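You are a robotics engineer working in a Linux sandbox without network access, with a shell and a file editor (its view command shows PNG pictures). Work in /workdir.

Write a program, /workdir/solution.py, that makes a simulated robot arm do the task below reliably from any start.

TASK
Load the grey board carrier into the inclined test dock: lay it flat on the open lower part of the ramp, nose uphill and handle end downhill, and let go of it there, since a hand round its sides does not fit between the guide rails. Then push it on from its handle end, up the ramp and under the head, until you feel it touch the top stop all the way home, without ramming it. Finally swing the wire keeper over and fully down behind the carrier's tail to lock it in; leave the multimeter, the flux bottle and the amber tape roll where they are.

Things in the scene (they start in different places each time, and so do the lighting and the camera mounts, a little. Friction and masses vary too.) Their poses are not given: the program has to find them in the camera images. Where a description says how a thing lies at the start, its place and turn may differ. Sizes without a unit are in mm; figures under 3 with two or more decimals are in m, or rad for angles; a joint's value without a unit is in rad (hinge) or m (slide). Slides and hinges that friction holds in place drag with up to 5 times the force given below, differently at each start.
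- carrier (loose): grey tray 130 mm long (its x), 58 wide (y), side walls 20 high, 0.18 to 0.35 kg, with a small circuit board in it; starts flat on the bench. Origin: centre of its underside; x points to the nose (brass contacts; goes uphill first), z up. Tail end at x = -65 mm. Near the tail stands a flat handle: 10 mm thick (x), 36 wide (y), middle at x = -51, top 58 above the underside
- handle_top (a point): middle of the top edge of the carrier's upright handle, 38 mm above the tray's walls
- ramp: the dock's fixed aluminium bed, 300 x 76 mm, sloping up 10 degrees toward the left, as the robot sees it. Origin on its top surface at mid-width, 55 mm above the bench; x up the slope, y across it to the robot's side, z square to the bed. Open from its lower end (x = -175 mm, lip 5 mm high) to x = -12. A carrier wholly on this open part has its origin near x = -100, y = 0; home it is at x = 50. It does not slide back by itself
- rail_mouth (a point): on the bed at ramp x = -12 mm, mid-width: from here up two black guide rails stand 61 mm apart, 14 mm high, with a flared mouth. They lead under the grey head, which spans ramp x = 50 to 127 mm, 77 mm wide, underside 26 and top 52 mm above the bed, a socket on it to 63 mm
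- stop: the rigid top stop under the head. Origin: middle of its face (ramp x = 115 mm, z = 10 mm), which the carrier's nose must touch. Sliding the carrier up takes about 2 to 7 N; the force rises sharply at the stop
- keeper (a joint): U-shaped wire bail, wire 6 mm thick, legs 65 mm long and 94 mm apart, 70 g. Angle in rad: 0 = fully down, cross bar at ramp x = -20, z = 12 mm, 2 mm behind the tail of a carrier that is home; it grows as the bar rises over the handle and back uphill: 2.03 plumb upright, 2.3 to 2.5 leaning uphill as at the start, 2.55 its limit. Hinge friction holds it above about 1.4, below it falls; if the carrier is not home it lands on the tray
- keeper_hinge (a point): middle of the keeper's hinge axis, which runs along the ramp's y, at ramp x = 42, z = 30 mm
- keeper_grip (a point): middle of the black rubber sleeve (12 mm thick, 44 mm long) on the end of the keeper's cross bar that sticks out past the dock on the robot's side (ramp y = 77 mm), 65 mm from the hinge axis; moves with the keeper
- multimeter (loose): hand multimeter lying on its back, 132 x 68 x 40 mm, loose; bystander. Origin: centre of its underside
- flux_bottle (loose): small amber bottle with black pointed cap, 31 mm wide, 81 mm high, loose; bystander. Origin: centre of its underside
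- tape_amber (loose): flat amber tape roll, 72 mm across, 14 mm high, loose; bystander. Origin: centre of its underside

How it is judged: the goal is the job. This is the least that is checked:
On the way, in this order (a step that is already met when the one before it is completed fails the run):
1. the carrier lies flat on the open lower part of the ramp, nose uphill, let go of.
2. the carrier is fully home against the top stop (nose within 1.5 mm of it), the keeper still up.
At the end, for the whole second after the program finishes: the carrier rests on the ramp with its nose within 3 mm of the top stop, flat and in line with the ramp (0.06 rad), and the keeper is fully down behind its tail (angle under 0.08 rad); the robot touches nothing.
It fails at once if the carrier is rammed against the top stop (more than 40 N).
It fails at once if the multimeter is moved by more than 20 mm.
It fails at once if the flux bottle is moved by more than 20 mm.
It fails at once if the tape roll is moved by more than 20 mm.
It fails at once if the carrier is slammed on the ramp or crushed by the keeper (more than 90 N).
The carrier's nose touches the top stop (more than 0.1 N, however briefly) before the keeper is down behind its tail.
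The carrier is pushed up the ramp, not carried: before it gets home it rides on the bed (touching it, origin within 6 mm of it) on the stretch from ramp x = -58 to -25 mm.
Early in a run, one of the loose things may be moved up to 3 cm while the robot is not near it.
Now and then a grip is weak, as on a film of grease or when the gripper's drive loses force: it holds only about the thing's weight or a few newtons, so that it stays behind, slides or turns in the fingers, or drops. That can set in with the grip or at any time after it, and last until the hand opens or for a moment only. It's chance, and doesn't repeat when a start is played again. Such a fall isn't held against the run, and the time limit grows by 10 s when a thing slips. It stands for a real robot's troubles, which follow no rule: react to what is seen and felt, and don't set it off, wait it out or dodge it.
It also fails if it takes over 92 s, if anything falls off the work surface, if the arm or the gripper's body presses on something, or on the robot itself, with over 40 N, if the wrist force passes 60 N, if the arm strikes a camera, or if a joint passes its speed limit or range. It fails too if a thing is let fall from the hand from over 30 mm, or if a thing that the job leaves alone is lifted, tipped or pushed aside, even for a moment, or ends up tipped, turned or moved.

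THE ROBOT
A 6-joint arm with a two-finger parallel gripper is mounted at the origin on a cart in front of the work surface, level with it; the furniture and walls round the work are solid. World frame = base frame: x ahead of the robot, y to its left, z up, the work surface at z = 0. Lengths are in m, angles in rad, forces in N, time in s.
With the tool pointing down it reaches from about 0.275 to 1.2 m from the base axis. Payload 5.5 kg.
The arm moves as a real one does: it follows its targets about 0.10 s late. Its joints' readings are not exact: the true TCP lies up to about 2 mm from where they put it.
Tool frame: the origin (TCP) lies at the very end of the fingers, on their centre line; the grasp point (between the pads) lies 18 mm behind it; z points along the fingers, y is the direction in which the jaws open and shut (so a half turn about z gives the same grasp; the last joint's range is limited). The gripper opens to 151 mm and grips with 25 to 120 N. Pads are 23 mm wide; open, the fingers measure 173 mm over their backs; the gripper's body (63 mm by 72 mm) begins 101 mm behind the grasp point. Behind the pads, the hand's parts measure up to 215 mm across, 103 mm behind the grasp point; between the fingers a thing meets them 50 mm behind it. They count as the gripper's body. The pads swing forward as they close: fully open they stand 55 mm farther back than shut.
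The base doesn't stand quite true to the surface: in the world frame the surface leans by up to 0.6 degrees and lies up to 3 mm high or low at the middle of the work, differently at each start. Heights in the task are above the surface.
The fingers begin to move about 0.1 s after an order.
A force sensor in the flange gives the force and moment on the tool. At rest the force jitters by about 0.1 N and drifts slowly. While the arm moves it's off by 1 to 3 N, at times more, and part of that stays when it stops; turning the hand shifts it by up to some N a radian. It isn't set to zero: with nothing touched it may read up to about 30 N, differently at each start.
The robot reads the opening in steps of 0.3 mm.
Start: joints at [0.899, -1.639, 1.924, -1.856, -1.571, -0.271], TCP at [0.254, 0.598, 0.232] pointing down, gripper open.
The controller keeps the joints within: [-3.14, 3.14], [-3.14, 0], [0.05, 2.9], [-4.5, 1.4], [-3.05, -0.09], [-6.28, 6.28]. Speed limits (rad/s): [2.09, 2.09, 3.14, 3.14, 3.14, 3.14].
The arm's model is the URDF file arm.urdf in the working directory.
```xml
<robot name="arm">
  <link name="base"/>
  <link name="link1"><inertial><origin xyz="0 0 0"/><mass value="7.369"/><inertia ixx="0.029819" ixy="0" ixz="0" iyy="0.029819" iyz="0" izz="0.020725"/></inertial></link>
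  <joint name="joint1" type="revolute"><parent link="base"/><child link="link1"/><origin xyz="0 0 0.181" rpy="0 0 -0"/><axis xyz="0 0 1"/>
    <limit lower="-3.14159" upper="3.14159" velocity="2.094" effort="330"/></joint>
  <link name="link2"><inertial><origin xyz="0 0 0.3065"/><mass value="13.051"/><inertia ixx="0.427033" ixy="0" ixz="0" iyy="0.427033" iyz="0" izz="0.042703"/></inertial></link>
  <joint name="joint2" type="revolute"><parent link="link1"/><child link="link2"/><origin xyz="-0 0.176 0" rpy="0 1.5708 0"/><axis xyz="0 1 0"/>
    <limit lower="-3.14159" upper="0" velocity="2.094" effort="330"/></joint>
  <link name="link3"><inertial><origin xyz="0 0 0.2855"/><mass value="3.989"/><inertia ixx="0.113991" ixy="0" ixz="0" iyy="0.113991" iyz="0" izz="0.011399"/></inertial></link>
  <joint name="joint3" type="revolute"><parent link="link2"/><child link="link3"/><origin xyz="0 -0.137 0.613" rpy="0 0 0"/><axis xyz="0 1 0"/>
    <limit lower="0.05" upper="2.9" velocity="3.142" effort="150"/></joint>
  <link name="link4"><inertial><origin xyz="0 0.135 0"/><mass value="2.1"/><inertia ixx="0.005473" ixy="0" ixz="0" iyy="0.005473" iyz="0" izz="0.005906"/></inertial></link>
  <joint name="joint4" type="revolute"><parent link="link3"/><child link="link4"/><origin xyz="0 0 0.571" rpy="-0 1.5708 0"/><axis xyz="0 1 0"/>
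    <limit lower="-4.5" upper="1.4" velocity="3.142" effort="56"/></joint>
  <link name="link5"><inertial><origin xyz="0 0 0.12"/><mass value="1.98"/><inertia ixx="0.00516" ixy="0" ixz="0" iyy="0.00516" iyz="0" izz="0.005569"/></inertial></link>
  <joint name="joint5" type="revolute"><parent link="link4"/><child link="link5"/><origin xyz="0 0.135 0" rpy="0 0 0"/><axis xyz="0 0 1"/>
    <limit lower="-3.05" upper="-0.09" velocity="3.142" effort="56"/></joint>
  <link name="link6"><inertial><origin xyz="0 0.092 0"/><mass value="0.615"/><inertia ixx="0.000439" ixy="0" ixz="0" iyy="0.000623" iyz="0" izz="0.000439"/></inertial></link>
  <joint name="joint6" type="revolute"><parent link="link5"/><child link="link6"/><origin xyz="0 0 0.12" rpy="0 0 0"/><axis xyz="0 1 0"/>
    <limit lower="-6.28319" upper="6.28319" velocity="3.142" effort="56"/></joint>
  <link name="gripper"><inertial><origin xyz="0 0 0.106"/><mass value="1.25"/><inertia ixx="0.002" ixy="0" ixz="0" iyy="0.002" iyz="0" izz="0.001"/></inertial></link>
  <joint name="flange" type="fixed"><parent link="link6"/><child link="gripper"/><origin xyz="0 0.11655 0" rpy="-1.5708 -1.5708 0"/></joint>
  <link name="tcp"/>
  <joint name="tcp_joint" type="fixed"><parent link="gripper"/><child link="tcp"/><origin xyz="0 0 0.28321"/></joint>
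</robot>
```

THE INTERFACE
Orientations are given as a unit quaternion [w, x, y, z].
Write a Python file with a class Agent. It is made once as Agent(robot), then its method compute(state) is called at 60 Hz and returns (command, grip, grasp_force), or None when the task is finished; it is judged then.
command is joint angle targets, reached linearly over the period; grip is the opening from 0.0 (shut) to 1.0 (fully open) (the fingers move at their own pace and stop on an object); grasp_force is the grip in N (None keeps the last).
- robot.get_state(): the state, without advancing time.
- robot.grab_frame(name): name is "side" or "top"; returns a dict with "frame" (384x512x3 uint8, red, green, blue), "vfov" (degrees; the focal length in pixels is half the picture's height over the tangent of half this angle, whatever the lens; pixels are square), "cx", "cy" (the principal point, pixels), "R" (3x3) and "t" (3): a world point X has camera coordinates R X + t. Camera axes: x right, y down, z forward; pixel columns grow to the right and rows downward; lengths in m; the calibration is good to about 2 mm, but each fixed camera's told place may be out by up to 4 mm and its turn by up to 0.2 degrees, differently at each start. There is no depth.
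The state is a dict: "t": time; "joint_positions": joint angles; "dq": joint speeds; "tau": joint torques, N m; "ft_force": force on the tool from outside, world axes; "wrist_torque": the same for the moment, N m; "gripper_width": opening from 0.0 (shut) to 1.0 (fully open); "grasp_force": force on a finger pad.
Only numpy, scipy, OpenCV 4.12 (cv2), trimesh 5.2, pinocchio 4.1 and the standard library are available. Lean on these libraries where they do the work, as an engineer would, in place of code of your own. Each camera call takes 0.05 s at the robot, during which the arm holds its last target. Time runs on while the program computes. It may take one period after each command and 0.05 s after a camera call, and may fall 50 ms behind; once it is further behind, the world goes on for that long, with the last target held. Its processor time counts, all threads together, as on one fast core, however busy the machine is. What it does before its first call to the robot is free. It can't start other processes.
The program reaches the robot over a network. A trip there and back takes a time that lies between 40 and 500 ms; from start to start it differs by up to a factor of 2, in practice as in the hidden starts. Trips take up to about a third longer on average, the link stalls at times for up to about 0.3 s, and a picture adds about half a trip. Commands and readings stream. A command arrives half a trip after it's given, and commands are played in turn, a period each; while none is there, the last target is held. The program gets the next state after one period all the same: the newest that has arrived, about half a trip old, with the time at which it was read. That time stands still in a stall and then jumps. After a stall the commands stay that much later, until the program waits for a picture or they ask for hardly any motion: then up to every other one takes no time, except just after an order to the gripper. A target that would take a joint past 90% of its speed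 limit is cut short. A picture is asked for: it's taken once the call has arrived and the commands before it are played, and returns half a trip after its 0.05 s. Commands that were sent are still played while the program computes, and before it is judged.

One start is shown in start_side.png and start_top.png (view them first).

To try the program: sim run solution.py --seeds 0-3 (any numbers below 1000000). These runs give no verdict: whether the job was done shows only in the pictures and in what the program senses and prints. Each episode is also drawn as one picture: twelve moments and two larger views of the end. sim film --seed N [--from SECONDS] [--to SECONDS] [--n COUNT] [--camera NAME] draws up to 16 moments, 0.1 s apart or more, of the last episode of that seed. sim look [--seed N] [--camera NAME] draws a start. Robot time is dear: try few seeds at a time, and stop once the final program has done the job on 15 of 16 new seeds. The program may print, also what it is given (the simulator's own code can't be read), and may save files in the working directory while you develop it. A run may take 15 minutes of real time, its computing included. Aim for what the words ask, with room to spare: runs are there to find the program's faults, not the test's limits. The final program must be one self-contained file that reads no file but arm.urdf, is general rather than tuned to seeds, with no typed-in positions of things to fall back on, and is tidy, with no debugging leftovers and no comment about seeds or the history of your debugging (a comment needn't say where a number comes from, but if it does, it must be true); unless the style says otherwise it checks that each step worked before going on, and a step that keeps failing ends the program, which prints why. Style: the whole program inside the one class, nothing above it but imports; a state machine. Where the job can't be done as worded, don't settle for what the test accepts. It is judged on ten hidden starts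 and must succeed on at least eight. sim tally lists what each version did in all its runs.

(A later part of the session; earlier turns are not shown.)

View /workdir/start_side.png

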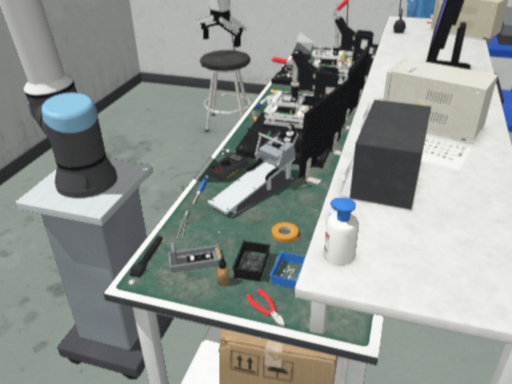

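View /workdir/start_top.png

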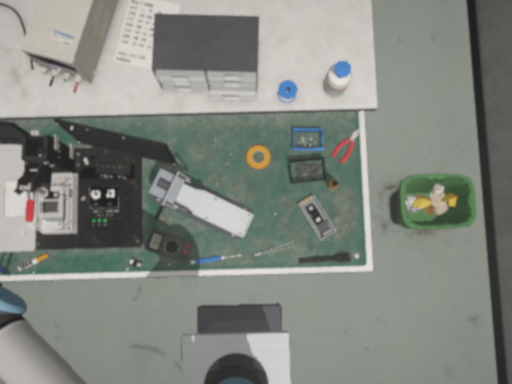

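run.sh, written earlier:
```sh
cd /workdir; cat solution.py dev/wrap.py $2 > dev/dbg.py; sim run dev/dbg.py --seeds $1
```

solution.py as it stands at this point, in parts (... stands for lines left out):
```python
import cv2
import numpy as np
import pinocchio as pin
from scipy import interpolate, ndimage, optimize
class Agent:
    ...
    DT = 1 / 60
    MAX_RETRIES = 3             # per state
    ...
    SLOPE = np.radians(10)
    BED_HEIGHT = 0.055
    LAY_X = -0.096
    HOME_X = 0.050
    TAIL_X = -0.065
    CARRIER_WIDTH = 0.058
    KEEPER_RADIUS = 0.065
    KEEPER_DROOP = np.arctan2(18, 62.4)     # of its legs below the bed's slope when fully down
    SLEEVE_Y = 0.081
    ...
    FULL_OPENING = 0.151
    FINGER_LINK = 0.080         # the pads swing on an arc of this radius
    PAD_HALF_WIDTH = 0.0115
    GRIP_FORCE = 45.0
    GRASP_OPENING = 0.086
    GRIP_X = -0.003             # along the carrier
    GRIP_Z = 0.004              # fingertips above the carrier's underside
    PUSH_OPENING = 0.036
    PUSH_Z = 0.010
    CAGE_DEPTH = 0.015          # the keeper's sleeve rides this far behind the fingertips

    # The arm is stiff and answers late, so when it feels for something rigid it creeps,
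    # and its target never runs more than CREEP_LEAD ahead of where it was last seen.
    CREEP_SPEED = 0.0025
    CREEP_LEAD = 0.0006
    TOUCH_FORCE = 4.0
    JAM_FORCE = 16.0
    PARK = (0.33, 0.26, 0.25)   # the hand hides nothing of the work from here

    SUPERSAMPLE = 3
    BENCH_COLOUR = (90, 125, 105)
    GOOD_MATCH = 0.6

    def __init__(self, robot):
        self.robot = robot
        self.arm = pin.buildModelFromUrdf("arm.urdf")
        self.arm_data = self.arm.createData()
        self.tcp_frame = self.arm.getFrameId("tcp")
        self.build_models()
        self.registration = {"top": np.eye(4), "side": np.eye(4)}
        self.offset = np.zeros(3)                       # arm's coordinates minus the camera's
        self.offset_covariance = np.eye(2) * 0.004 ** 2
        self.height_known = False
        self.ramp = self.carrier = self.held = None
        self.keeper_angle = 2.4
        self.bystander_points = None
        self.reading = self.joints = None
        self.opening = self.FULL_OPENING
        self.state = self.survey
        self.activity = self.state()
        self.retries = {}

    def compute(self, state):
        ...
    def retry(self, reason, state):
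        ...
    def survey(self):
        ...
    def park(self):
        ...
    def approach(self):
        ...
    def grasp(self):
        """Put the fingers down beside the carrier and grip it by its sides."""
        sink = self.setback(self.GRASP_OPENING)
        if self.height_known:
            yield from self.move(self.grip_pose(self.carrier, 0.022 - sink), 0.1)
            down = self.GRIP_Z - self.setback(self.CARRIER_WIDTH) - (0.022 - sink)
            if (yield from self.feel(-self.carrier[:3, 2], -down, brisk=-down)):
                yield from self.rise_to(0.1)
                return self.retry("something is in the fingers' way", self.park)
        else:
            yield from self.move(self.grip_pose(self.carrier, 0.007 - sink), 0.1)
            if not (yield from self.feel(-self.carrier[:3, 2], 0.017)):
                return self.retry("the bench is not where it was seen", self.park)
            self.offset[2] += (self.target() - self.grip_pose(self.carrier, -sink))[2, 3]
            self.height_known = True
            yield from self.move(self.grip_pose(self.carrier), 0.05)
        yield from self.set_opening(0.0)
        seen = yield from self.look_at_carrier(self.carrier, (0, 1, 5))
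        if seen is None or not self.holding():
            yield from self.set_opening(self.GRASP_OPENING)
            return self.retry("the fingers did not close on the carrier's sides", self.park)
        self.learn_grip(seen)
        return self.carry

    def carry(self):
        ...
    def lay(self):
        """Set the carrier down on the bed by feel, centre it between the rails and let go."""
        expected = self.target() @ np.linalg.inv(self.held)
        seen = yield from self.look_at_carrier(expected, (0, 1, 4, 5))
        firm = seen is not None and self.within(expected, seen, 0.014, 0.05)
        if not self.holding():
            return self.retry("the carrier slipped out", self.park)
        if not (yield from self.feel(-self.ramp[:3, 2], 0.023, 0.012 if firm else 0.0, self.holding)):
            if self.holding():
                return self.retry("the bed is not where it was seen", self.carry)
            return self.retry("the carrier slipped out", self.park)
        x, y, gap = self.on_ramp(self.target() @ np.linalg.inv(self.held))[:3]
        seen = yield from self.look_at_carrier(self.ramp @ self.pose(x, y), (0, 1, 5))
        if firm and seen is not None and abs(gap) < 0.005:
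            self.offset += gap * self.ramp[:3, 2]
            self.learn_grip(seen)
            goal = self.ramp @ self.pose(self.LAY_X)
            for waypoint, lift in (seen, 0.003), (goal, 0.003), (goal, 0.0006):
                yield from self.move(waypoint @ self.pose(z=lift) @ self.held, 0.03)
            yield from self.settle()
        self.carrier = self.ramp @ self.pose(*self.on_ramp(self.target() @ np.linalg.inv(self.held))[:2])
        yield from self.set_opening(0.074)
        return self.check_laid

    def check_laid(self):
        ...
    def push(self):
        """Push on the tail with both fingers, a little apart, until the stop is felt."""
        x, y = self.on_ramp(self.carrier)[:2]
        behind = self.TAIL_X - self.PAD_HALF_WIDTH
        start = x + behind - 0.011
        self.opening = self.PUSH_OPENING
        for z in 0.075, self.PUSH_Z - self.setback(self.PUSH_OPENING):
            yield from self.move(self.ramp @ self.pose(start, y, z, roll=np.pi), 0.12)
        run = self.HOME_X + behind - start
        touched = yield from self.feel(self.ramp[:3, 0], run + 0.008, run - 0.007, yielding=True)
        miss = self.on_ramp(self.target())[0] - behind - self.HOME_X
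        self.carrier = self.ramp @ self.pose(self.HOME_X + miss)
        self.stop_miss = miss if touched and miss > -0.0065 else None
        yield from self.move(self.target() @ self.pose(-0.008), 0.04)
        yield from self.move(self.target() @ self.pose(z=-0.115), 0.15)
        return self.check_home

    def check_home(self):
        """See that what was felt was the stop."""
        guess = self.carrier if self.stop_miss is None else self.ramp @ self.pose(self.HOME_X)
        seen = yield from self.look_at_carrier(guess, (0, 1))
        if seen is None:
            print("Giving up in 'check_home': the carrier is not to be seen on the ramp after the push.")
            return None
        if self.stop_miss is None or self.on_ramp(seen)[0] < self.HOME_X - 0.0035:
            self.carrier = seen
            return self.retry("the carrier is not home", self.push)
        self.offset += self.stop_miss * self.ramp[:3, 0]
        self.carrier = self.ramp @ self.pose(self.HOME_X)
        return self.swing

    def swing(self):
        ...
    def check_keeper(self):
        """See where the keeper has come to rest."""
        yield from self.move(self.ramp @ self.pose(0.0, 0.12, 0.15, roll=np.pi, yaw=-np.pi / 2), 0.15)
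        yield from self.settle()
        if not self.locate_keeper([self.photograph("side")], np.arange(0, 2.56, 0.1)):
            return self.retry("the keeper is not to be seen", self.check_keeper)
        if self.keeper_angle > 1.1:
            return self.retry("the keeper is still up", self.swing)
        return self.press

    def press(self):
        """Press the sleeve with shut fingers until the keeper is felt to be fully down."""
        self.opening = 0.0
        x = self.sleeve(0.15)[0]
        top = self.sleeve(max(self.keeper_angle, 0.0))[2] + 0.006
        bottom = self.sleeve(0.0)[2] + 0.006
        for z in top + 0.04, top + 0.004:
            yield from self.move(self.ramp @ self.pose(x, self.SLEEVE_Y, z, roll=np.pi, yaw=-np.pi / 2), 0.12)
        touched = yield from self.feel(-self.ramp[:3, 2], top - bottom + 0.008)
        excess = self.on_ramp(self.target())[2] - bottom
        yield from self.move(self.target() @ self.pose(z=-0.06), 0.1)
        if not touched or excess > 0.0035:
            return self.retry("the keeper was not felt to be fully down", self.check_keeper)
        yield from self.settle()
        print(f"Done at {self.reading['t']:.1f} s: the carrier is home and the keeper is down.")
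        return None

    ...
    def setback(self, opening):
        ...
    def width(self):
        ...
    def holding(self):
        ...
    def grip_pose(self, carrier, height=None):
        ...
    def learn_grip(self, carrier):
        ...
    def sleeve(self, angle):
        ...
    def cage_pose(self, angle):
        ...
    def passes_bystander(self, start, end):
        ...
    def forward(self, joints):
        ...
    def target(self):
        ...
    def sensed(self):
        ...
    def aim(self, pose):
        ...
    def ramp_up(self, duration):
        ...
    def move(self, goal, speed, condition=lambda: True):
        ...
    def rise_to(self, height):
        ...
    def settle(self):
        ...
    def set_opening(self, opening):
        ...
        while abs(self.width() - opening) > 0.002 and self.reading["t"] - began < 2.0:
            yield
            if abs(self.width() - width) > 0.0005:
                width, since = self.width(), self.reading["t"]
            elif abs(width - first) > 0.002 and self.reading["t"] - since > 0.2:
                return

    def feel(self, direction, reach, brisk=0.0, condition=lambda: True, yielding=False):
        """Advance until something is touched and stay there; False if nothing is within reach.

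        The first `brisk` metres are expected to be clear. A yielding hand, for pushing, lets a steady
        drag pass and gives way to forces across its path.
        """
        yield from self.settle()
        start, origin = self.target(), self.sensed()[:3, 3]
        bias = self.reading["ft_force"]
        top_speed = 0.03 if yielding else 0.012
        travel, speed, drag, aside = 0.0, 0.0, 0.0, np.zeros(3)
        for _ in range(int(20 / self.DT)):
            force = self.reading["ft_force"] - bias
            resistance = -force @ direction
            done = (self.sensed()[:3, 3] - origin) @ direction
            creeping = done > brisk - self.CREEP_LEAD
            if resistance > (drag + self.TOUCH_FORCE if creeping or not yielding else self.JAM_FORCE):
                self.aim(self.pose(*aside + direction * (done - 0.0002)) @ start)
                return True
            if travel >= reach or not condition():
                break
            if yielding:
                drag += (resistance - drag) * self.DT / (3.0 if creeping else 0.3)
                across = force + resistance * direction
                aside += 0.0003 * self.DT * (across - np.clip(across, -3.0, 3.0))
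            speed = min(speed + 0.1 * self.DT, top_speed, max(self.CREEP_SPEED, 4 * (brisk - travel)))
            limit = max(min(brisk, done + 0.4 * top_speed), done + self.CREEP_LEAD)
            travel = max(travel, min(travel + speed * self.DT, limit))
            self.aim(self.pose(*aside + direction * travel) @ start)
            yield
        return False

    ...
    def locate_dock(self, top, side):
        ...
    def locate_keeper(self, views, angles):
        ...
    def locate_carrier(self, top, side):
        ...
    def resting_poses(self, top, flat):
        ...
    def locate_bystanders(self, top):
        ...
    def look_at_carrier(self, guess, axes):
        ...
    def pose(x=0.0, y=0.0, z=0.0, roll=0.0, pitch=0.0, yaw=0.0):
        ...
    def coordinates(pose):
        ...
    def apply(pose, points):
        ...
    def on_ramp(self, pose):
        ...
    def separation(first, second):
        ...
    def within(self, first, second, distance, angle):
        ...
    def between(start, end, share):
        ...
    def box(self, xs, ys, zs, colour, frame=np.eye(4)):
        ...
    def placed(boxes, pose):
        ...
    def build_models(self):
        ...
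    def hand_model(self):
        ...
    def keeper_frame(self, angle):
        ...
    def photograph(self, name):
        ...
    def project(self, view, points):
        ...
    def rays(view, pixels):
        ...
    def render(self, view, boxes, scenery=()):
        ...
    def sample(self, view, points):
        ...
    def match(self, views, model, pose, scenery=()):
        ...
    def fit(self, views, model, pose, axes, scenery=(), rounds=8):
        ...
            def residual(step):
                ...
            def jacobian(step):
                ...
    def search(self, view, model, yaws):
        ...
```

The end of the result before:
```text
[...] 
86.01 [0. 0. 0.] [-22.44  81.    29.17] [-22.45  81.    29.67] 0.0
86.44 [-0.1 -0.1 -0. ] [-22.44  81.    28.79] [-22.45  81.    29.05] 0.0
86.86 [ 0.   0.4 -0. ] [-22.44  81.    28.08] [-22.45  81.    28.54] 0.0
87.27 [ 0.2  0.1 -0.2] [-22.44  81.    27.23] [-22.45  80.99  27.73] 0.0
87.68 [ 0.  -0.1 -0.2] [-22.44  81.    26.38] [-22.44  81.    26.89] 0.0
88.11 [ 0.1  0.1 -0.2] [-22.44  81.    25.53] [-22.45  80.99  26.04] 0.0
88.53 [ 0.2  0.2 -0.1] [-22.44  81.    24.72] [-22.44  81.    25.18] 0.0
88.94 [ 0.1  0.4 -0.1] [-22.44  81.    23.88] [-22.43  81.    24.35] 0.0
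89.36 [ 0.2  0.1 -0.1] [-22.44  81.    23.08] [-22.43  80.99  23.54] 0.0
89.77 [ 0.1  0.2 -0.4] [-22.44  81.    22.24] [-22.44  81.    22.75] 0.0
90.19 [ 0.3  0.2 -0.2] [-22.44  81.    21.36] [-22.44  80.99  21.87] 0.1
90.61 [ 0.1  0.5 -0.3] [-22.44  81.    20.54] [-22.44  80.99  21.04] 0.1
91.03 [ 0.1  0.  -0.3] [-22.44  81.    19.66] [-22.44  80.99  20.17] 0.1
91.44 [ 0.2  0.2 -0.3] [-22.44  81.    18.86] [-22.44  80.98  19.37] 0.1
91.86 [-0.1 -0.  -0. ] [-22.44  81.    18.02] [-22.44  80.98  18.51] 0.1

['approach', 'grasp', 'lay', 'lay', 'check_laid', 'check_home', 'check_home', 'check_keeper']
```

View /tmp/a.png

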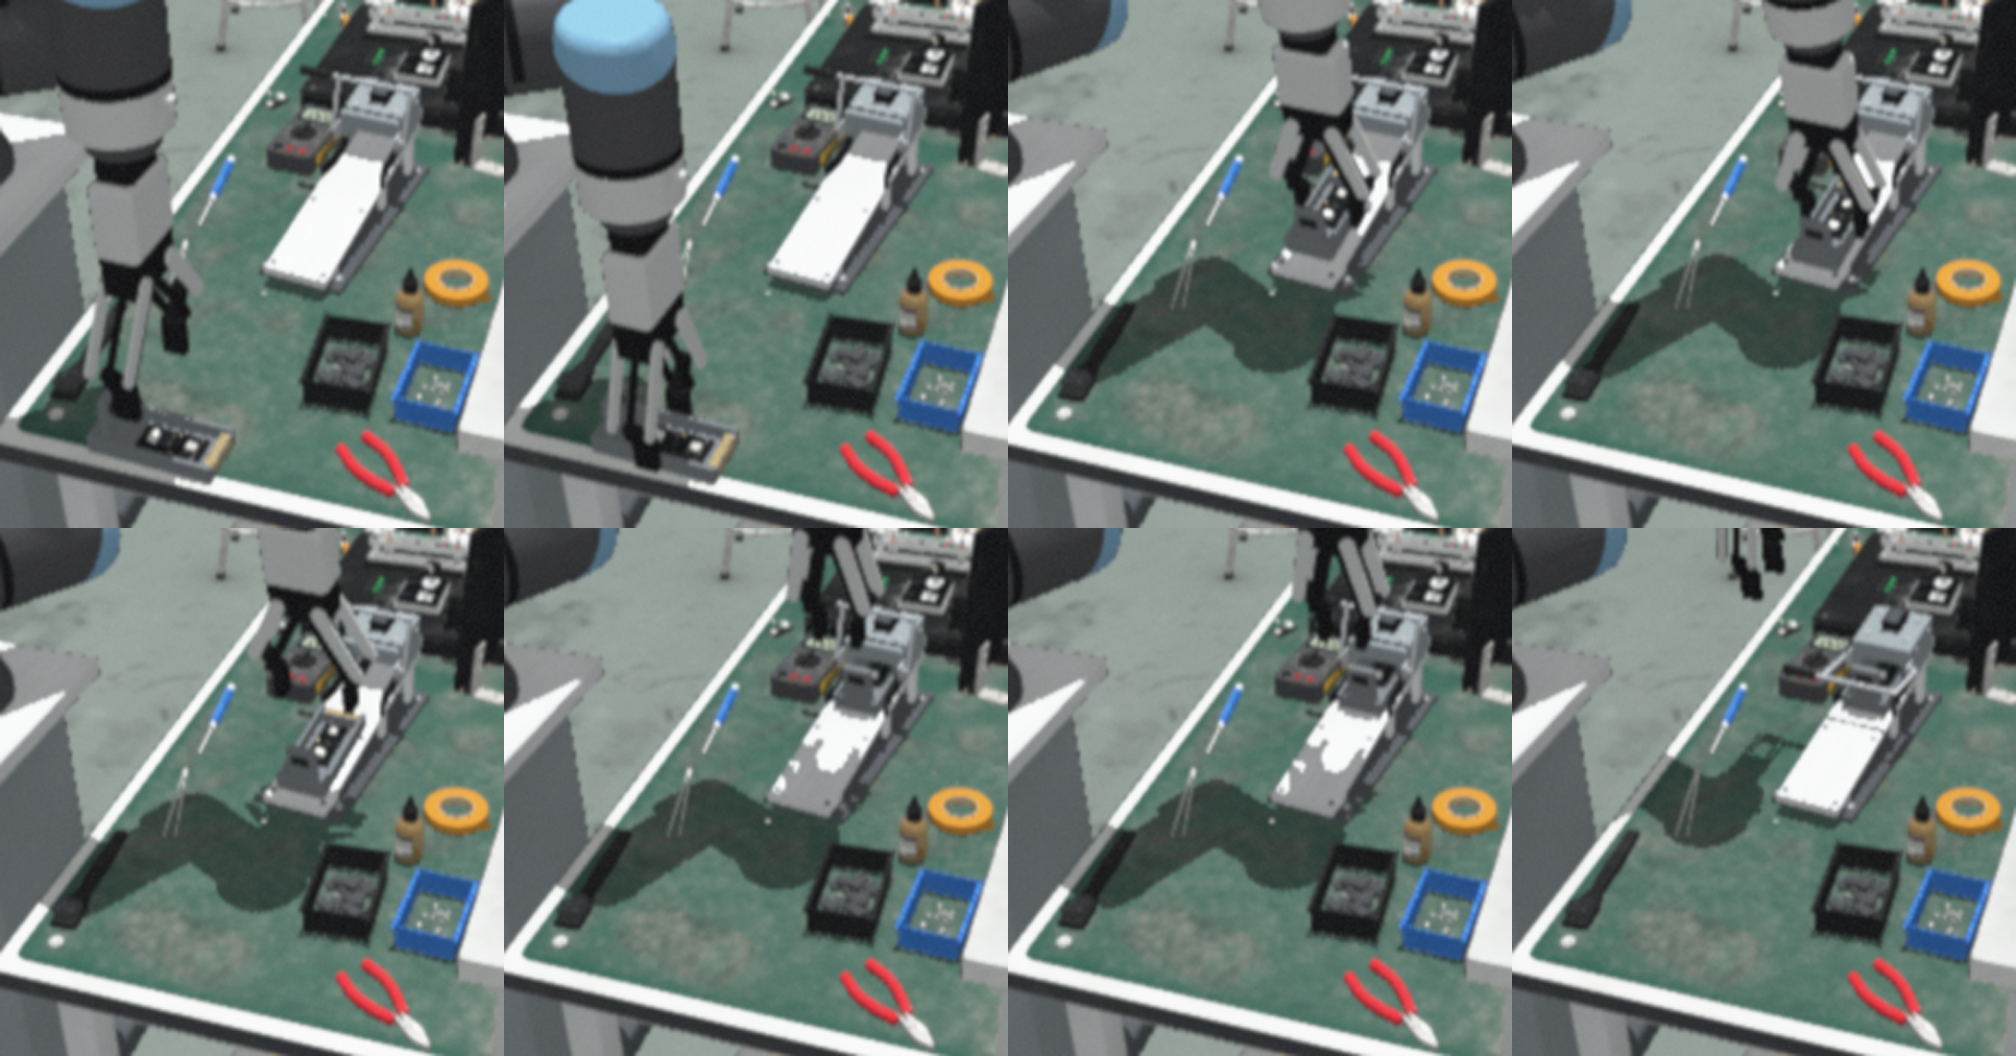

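```bash
cd /workdir; python - <<'E'
s=open('solution.py').read()
def rep(a,b):
    global s
    assert s.count(a)==1,(s.count(a),a); s=s.replace(a,b)
rep('''    # The arm is stiff and answers late, so when it feels for something rigid it creeps,
    # and its target never runs more than CREEP_LEAD ahead of where it was last seen.
    CREEP_SPEED = 0.0025
    CREEP_LEAD = 0.0006
''','''    # The arm is stiff and answers late, so when it feels for something its target runs no
    # farther than this ahead of where it was last seen, which bounds the force of the touch.
    HARD_LEAD = 0.0006          # the bench and the bed
    SOFT_LEAD = 0.0013          # the stop and the keeper
''')
rep("GOOD_MATCH = 0.6","GOOD_MATCH = 0.5")
rep("self.keeper_angle = 2.4\n","self.keeper_angle = 2.4\n        self.keeper_pressed = False\n        self.stop_miss = None                           # where the stop was felt, from where it was expected\n")
rep("-down, brisk=-down)","-down, self.HARD_LEAD, -down)")
rep("self.feel(-self.carrier[:3, 2], 0.017)","self.feel(-self.carrier[:3, 2], 0.017, self.HARD_LEAD)")
rep("0.023, 0.012 if firm","0.023, self.HARD_LEAD, 0.013 if firm")
rep("run + 0.008, run - 0.007, yielding","run + 0.009, self.SOFT_LEAD, run - 0.009, yielding")
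rep("miss > -0.0065","miss > -0.0085")
rep("self.HOME_X - 0.0035","self.HOME_X - 0.0045")
rep('''        yield from self.set_opening(0.0)
''','''        for self.opening in np.linspace(self.GRASP_OPENING, self.CARRIER_WIDTH - 0.004, 30):
            yield
        yield from self.set_opening(0.0)
''')
rep('''        if self.keeper_angle > 1.1:
            return self.retry("the keeper is still up", self.swing)
        return self.press
''','''        if self.keeper_angle > 0.8:
            return self.retry("the keeper is still up", self.swing)
        if not self.keeper_pressed:
            return self.press
        if self.keeper_angle > 0.1:
            return self.retry("the keeper is not fully down", self.press)
        print(f"Done at {self.reading['t']:.1f} s: the carrier is home and the keeper is down.")
        return None
''')
rep('''top - bottom + 0.008)
        excess = self.on_ramp(self.target())[2] - bottom
        yield from self.move(self.target() @ self.pose(z=-0.06), 0.1)
        if not touched or excess > 0.0035:
            return self.retry("the keeper was not felt to be fully down", self.check_keeper)
        yield from self.settle()
        print(f"Done at {self.reading['t']:.1f} s: the carrier is home and the keeper is down.")
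        return None
''','''top - bottom + 0.01, self.SOFT_LEAD, top - bottom)
        self.keeper_pressed = touched and self.on_ramp(self.target())[2] < bottom + 0.0035
        yield from self.move(self.target() @ self.pose(z=-0.04), 0.1)
        if not self.keeper_pressed:
            return self.retry("the keeper was not felt to be fully down", self.check_keeper)
        return self.check_keeper
''')
rep("def feel(self, direction, reach, brisk","def feel(self, direction, reach, lead, brisk")
rep("done > brisk - self.CREEP_LEAD","done > brisk - lead")
rep("max(self.CREEP_SPEED, 4 * (brisk - travel))","4 * max(lead, brisk - travel)")
rep("done + self.CREEP_LEAD)","done + lead)")
rep("0.03 if yielding else 0.012","0.03 if yielding else 0.015")
rep("range(int(20 / self.DT))","range(int(15 / self.DT))")
rep("(3.0 if creeping else 0.3)","(6.0 if creeping else 0.3)")
open('solution.py','w').write(s)
E
time sh dev/run.sh 1-4
```

```text
seed 1: ran (59.21 s, 3.81 s of it while the program computed)
  peaks (forces smoothed over 0.04 s; joint_speed as a share of its limit): {'wrist_N': 16.93, 'joint_speed': 0.73}
  printed:
    log 1
    0.0 survey off [0. 0. 0.] w151.1
         keeper 2.472 m0.82
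         carrier True [89.1 58.4] [ 469.4 -351.2    2.4    0.     0.   -16.2] [-454.   -16.9   22.8   -9.4   -1.2  -97.5]
    0.0 approach off [0. 0. 0.] w151.1
         look m0.02 d [ 0.1 -0.8  0.   0.   0.  -0.6] ramp [-454.9  -16.8   22.9   -9.4   -1.3  -98.1]
    6.7 s, 'approach': the carrier has moved; going to 'park'.
    6.7 park off [0. 0. 0.] w86.0
    9.6 survey off [0. 0. 0.] w86.0
         carrier True [87.2 46.5] [ 492.4 -361.2    2.7    0.     0.   -16.1] [-460.3  -41.1   24.1   -9.4   -1.2  -97.4]
    9.9 approach off [0. 0. 0.] w86.0
         look m0.75 d [-0.   0.8  0.   0.   0.  -0.6] ramp [-459.5  -41.1   24.    -9.4   -1.3  -98.1]
    14.3 grasp off [0. 0. 0.] w86.0
         feel True 5.2s [-462.5  -38.1    8.9]
         look m0.85 d [ 1.2  5.9  0.   0.  -0.   0.3] ramp [-454.7  -43.    23.2   -9.4   -1.2  -97.2]
    23.4 carry off [-1.5 -5.3 -2.9] w56.5
    26.8 lay off [-1.5 -5.3 -2.9] w56.5
         look m0.83 d [ 1.2  4.   0.  -0.   0.7  0.5] ramp [-94.8   4.   16.   -0.    0.7   0.5]
         feel True 1.9s [-100.2   -0.3    2. ]
         look m0.88 d [ 5.6  4.9 -0.   0.   0.  -0.6] ramp [-90.4   4.9  -0.    0.    0.   -0.6]
    30.7 check_laid off [ 3.3 -7.2  0.5] w73.5
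         look m0.86 d [-2.7 -0.8  0.   0.   0.  -0.1] ramp [-98.7  -0.8   0.    0.    0.   -0.1]
    31.7 push off [ 3.3 -7.2  0.5] w74.0
         feel True 8.9s [-25.2  -0.8   7.9]
    43.2 check_home off [ 3.3 -7.2  0.5] w36.1
         look m0.91 d [ 1.7 -0.7 -0.  -0.   0.   0. ] ramp [51.7 -0.7  0.  -0.   0.   0. ]
    43.5 swing off [ 3.5 -6.   0.7] w36.1
    51.6 check_keeper off [ 3.5 -6.   0.7] w46.0
         keeper -0.002 m0.94
    52.7 press off [ 3.5 -6.   0.7] w46.0
         feel True 1.6s [-22.4  81.   17.6]
    56.4 check_keeper off [ 3.5 -6.   0.7] w0.0
         keeper 0.003 m0.94
    Done at 57.4 s: the carrier is home and the keeper is down.
    57.4 end off [ 3.5 -6.   0.7] w0.0
seed 2: ran (89.47 s, 3.93 s of it while the program computed)
  peaks (forces smoothed over 0.04 s; joint_speed as a share of its limit): {'wrist_N': 17.66, 'joint_speed': 0.71}
  printed:
    log 2
    0.0 survey off [0. 0. 0.] w151.1
         keeper 2.358 m0.72
         carrier True [84.6 51.5] [ 495.4 -276.7   -2.6    0.     0.   -19.7] [-302.8  -76.7   -3.1  -10.4    1.   -84.6]
    0.0 approach off [0. 0. 0.] w151.1
         look m0.04 d [ 1.2  5.8  0.   0.  -0.   4.6] ramp [-297.   -77.4   -4.2  -10.3    1.8  -80.1]
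    7.0 s, 'approach': the carrier has moved; going to 'park'.
    7.0 park off [0. 0. 0.] w86.0
    9.8 survey off [0. 0. 0.] w86.0
         carrier True [83.8 48.9] [ 510.2 -266.4   -2.7    0.     0.   -19.5] [-287.4  -85.6   -6.   -10.4    1.   -84.5]
    10.3 approach off [0. 0. 0.] w86.0
         look m0.85 d [ 1.   0.9  0.   0.  -0.   0.3] ramp [-286.5  -86.6   -6.2  -10.4    1.1  -84.2]
    14.4 grasp off [0. 0. 0.] w86.0
         feel True 4.6s [-290.   -82.6  -18.2]
         look m0.78 d [ 2.1  4.5  0.   0.   0.  -1.3] ramp [-282.8  -87.3   -6.8  -10.4    0.8  -85.7]
    22.9 carry off [-1.6 -4.1  0.1] w56.5
    25.3 lay off [-1.6 -4.1  0.1] w56.5
         look m0.29 d [-26.   -4.8   2.2   1.1  13.7  13.8] ramp [-122.    -4.8   18.2    1.1   13.7   13.8]
         feel True 10.4s [-101.    -0.3   -1.2]
         look m0.75 d [-7.  -2.8 -0.   0.   0.   2.2] ramp [-103.    -2.8    0.     0.     0.     2.2]
    38.2 check_laid off [-1.6 -4.1  0.1] w73.5
         look m0.81 d [-6.4 -3.4  0.   0.  -0.   1.3] ramp [-102.4   -3.4    0.     0.    -0.     1.3]
    39.2 s, 'check_laid': the carrier lies out of line; going to 'approach'.
    39.2 approach off [-1.6 -4.1  0.1] w74.0
         look m0.81 d [-0.1  0.  -0.   0.   0.  -0.1] ramp [-102.5   -3.4   -0.     0.    -0.     1.2]
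    40.0 grasp off [-1.6 -4.1  0.1] w86.0
         feel False 1.6s [-105.4   -3.4   -1.4]
         look m0.75 d [-2.  -3.3 -0.   0.   0.   0.3] ramp [-104.3   -6.7    0.     0.     0.     1.6]
    45.1 carry off [-4.4 -3.   0.1] w56.5
    45.8 lay off [-4.4 -3.   0.1] w56.2
         look m0.72 d [-0.8  1.8 -0.   0.   1.2  2.7] ramp [-96.8   1.8  16.    0.    1.2   2.7]
         feel True 9.7s [-96.9   0.2  -0.5]
         look m0.65 d [-0.4  3.3 -0.   0.   0.   2.2] ramp [-96.4   3.3   0.    0.    0.    2.2]
    57.9 check_laid off [-4.4 -3.   0.1] w73.2
         look m0.83 d [ 1.   0.9 -0.   0.   0.  -0.3] ramp [-95.    0.9  -0.    0.    0.   -0.3]
    59.0 push off [-4.4 -3.   0.1] w74.0
         feel True 8.8s [-26.    0.9   7.9]
    70.3 check_home off [-4.4 -3.   0.1] w36.1
         look m0.81 d [ 0.9  1.2 -0.   0.   0.   0. ] ramp [50.9  1.2 -0.   0.   0.   0. ]
    70.7 swing off [-4.2 -2.6  0.2] w36.1
    78.7 check_keeper off [-4.2 -2.6  0.2] w46.0
         keeper 0.541 m0.97
    80.0 press off [-4.2 -2.6  0.2] w46.0
         feel True 4.7s [-22.4  81.   17.1]
    86.5 check_keeper off [-4.2 -2.6  0.2] w0.0
         keeper 0.014 m0.91
    Done at 87.6 s: the carrier is home and the keeper is down.
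    87.6 end off [-4.2 -2.6  0.2] w0.0
seed 3: ran (69.62 s, 4.32 s of it while the program computed)
  peaks (forces smoothed over 0.04 s; joint_speed as a share of its limit): {'wrist_N': 17.32, 'joint_speed': 0.7}
  printed:
    log 1
    0.0 survey off [0. 0. 0.] w151.1
         keeper 2.316 m0.77
         carrier True [91.1 63.3] [ 446.9 -307.4    0.1    0.     0.   -17.4] [-330.8   12.8    2.5  -10.     0.2  -88.9]
    0.0 approach off [0. 0. 0.] w151.1
         look m0.02 d [ 4.7 -0.1  0.   0.  -0.   1.1] ramp [-330.8    8.2    2.5  -10.     0.4  -87.8]
    6.9 s, 'approach': the carrier has moved; going to 'park'.
    6.9 park off [0. 0. 0.] w86.0
    9.8 survey off [0. 0. 0.] w86.0
         carrier True [91.6 64.6] [ 467.3 -315.4    0.2    0.     0.   -17.5] [-331.8   -9.     2.7  -10.     0.2  -89. ]
    10.1 approach off [0. 0. 0.] w86.0
         look m0.62 d [ 0.8  0.6  0.   0.   0.  -0.6] ramp [-331.2   -9.9    2.6  -10.     0.1  -89.6]
    14.2 grasp off [0. 0. 0.] w86.0
         feel True 6.2s [-334.9   -6.   -14.3]
         look m0.65 d [ 0.6 -3.   0.   0.   0.  -0.6] ramp [-334.8   -9.7    3.2  -10.     0.1  -89.6]
    24.3 carry off [ 0.9  2.6 -4.7] w56.5
    26.9 lay off [ 0.9  2.6 -4.7] w56.5
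         look m0.61 d [-2.6  1.1  0.   0.  -1.2  2.6] ramp [-98.6   1.1  16.    0.   -1.2   2.6]
         feel True 8.1s [-99.7   0.2   0.5]
         look m0.42 d [ -6.1 -13.5   0.    0.    0.  -17. ] ramp [-102.1  -13.5    0.     0.     0.   -17. ]
    38.7 check_laid off [ 0.9  2.6 -4.7] w73.0
         look m0.71 d [-4.6 -0.4 -0.   0.   0.   1.8] ramp [-100.6   -0.4   -0.     0.     0.     1.8]
    39.7 push off [ 0.9  2.6 -4.7] w74.0
         feel True 9.3s [-23.   -0.4   7.9]
    51.5 check_home off [ 0.9  2.6 -4.7] w36.1
         look m0.89 d [ 0.5 -0.2 -0.   0.   0.   0. ] ramp [50.5 -0.2 -0.   0.   0.   0. ]
    51.9 swing off [ 2.   5.9 -4.1] w36.1
    59.7 check_keeper off [ 2.   5.9 -4.1] w46.0
         keeper 0.523 m0.97
    60.9 press off [ 2.   5.9 -4.1] w46.0
         feel True 4.1s [-22.4  81.   18.4]
    66.8 check_keeper off [ 2.   5.9 -4.1] w0.0
         keeper 0.000 m0.88
    Done at 67.9 s: the carrier is home and the keeper is down.
    67.9 end off [ 2.   5.9 -4.1] w0.0
seed 4: ran (80.66 s, 3.73 s of it while the program computed)
  peaks (forces smoothed over 0.04 s; joint_speed as a share of its limit): {'wrist_N': 15.36, 'joint_speed': 0.7}
  printed:
    log 3
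    0.0 survey off [0. 0. 0.] w151.1
         keeper 2.311 m0.74
         carrier True [76.8 88.8] [ 486.5 -365.7   -2.9    0.    -0.     9.2] [-403.3 -122.9   13.    -8.4    5.7  -56.2]
    0.0 approach off [0. 0. 0.] w151.1
         look m-0.11 d [ 1.3 -0.1  0.   0.   0.  -2. ] ramp [-402.6 -124.    12.9   -8.6    5.4  -58.2]
    7.1 s, 'approach': the carrier has moved; going to 'park'.
    7.1 park off [0. 0. 0.] w86.0
    10.0 survey off [0. 0. 0.] w86.0
         carrier True [75.3 87.2] [ 504.8 -374.5   -2.6    0.    -0.     9.2] [-403.5 -143.2   13.4   -8.4    5.7  -56.2]
    10.3 approach off [0. 0. 0.] w86.0
         look m0.73 d [ 0.6 -0.1  0.   0.   0.  -1.1] ramp [-403.2 -143.8   13.4   -8.5    5.5  -57.3]
    14.5 grasp off [0. 0. 0.] w86.0
         feel True 1.4s [-406.3 -140.7    7. ]
         look m0.88 d [ 1.1  1.8  0.   0.   0.  -1.7] ramp [-401.4 -143.1   13.    -8.6    5.4  -58. ]
    19.8 carry off [ 0.2 -1.8  5.7] w56.5
    23.1 lay off [ 0.2 -1.8  5.7] w56.5
         look m0.69 d [ 4.   8.5 -0.1  0.  -0.4  3.3] ramp [-92.    8.5  15.9   0.   -0.4   3.3]
         feel True 8.6s [-100.1   -0.1   -3.8]
         look m0.66 d [ 0.8  7.5  0.  -0.   0.   3.8] ramp [-95.2   7.5   0.   -0.    0.    3.8]
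    32.9 check_laid off [ 0.2 -1.8  5.7] w73.0
         look m0.78 d [ 0.3  5.  -0.  -0.   0.   1.9] ramp [-95.7   5.   -0.   -0.    0.    1.9]
    34.1 s, 'check_laid': the carrier lies out of line; going to 'approach'.
    34.1 approach off [ 0.2 -1.8  5.7] w74.0
         look m0.75 d [-0.4 -0.3  0.   0.  -0.   0.5] ramp [-96.1   4.7  -0.   -0.    0.    2.3]
    34.8 grasp off [ 0.2 -1.8  5.7] w86.0
         feel False 1.6s [-98.7   4.9  -1.4]
         look m0.71 d [-1.1  5.1  0.   0.   0.   2. ] ramp [-97.   10.1   0.   -0.    0.    3.9]
    39.9 carry off [ 5.4 -1.4  5.7] w56.2
    40.6 lay off [ 5.4 -1.4  5.7] w56.2
         look m0.65 d [-2.4 -0.2  0.1  0.1  3.1  2.3] ramp [-98.4  -0.2  16.1   0.1   3.1   2.3]
         feel True 7.4s [-100.2   -0.3   -0. ]
         look m0.62 d [-0.2  1.   0.  -0.   0.   0.2] ramp [-96.2   1.    0.   -0.    0.    0.2]
    49.2 check_laid off [ 5.4 -1.4  5.7] w72.7
         look m0.77 d [-0.4  0.3 -0.   0.   0.  -2. ] ramp [-96.4   0.3  -0.    0.    0.   -2. ]
    50.1 push off [ 5.4 -1.4  5.7] w74.0
         feel True 8.4s [-26.9   0.3   7.9]
    61.1 check_home off [ 5.4 -1.4  5.7] w36.1
         look m0.88 d [-0.6  0.1  0.  -0.   0.   0. ] ramp [49.4  0.1 -0.  -0.   0.   0. ]
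    61.4 swing off [ 5.2 -1.8  5.6] w36.1
    69.2 check_keeper off [ 5.2 -1.8  5.6] w46.0
         keeper 0.607 m0.89
    70.4 press off [ 5.2 -1.8  5.6] w46.0
         feel True 5.5s [-22.4  81.   15.2]
    77.8 check_keeper off [ 5.2 -1.8  5.6] w0.0
         keeper 0.027 m0.91
    Done at 78.9 s: the carrier is home and the keeper is down.
    78.9 end off [ 5.2 -1.8  5.6] w0.0
seed 1 drawn, picture: /workdir/pics/film_20_1.png
seed 2 drawn, picture: /workdir/pics/film_20_2.png
seed 3 drawn, picture: /workdir/pics/film_20_3.png
seed 4 drawn, picture: /workdir/pics/film_20_4.png
4 run

real	2m48.196s
user	0m0.040s
sys	0m0.014s
```

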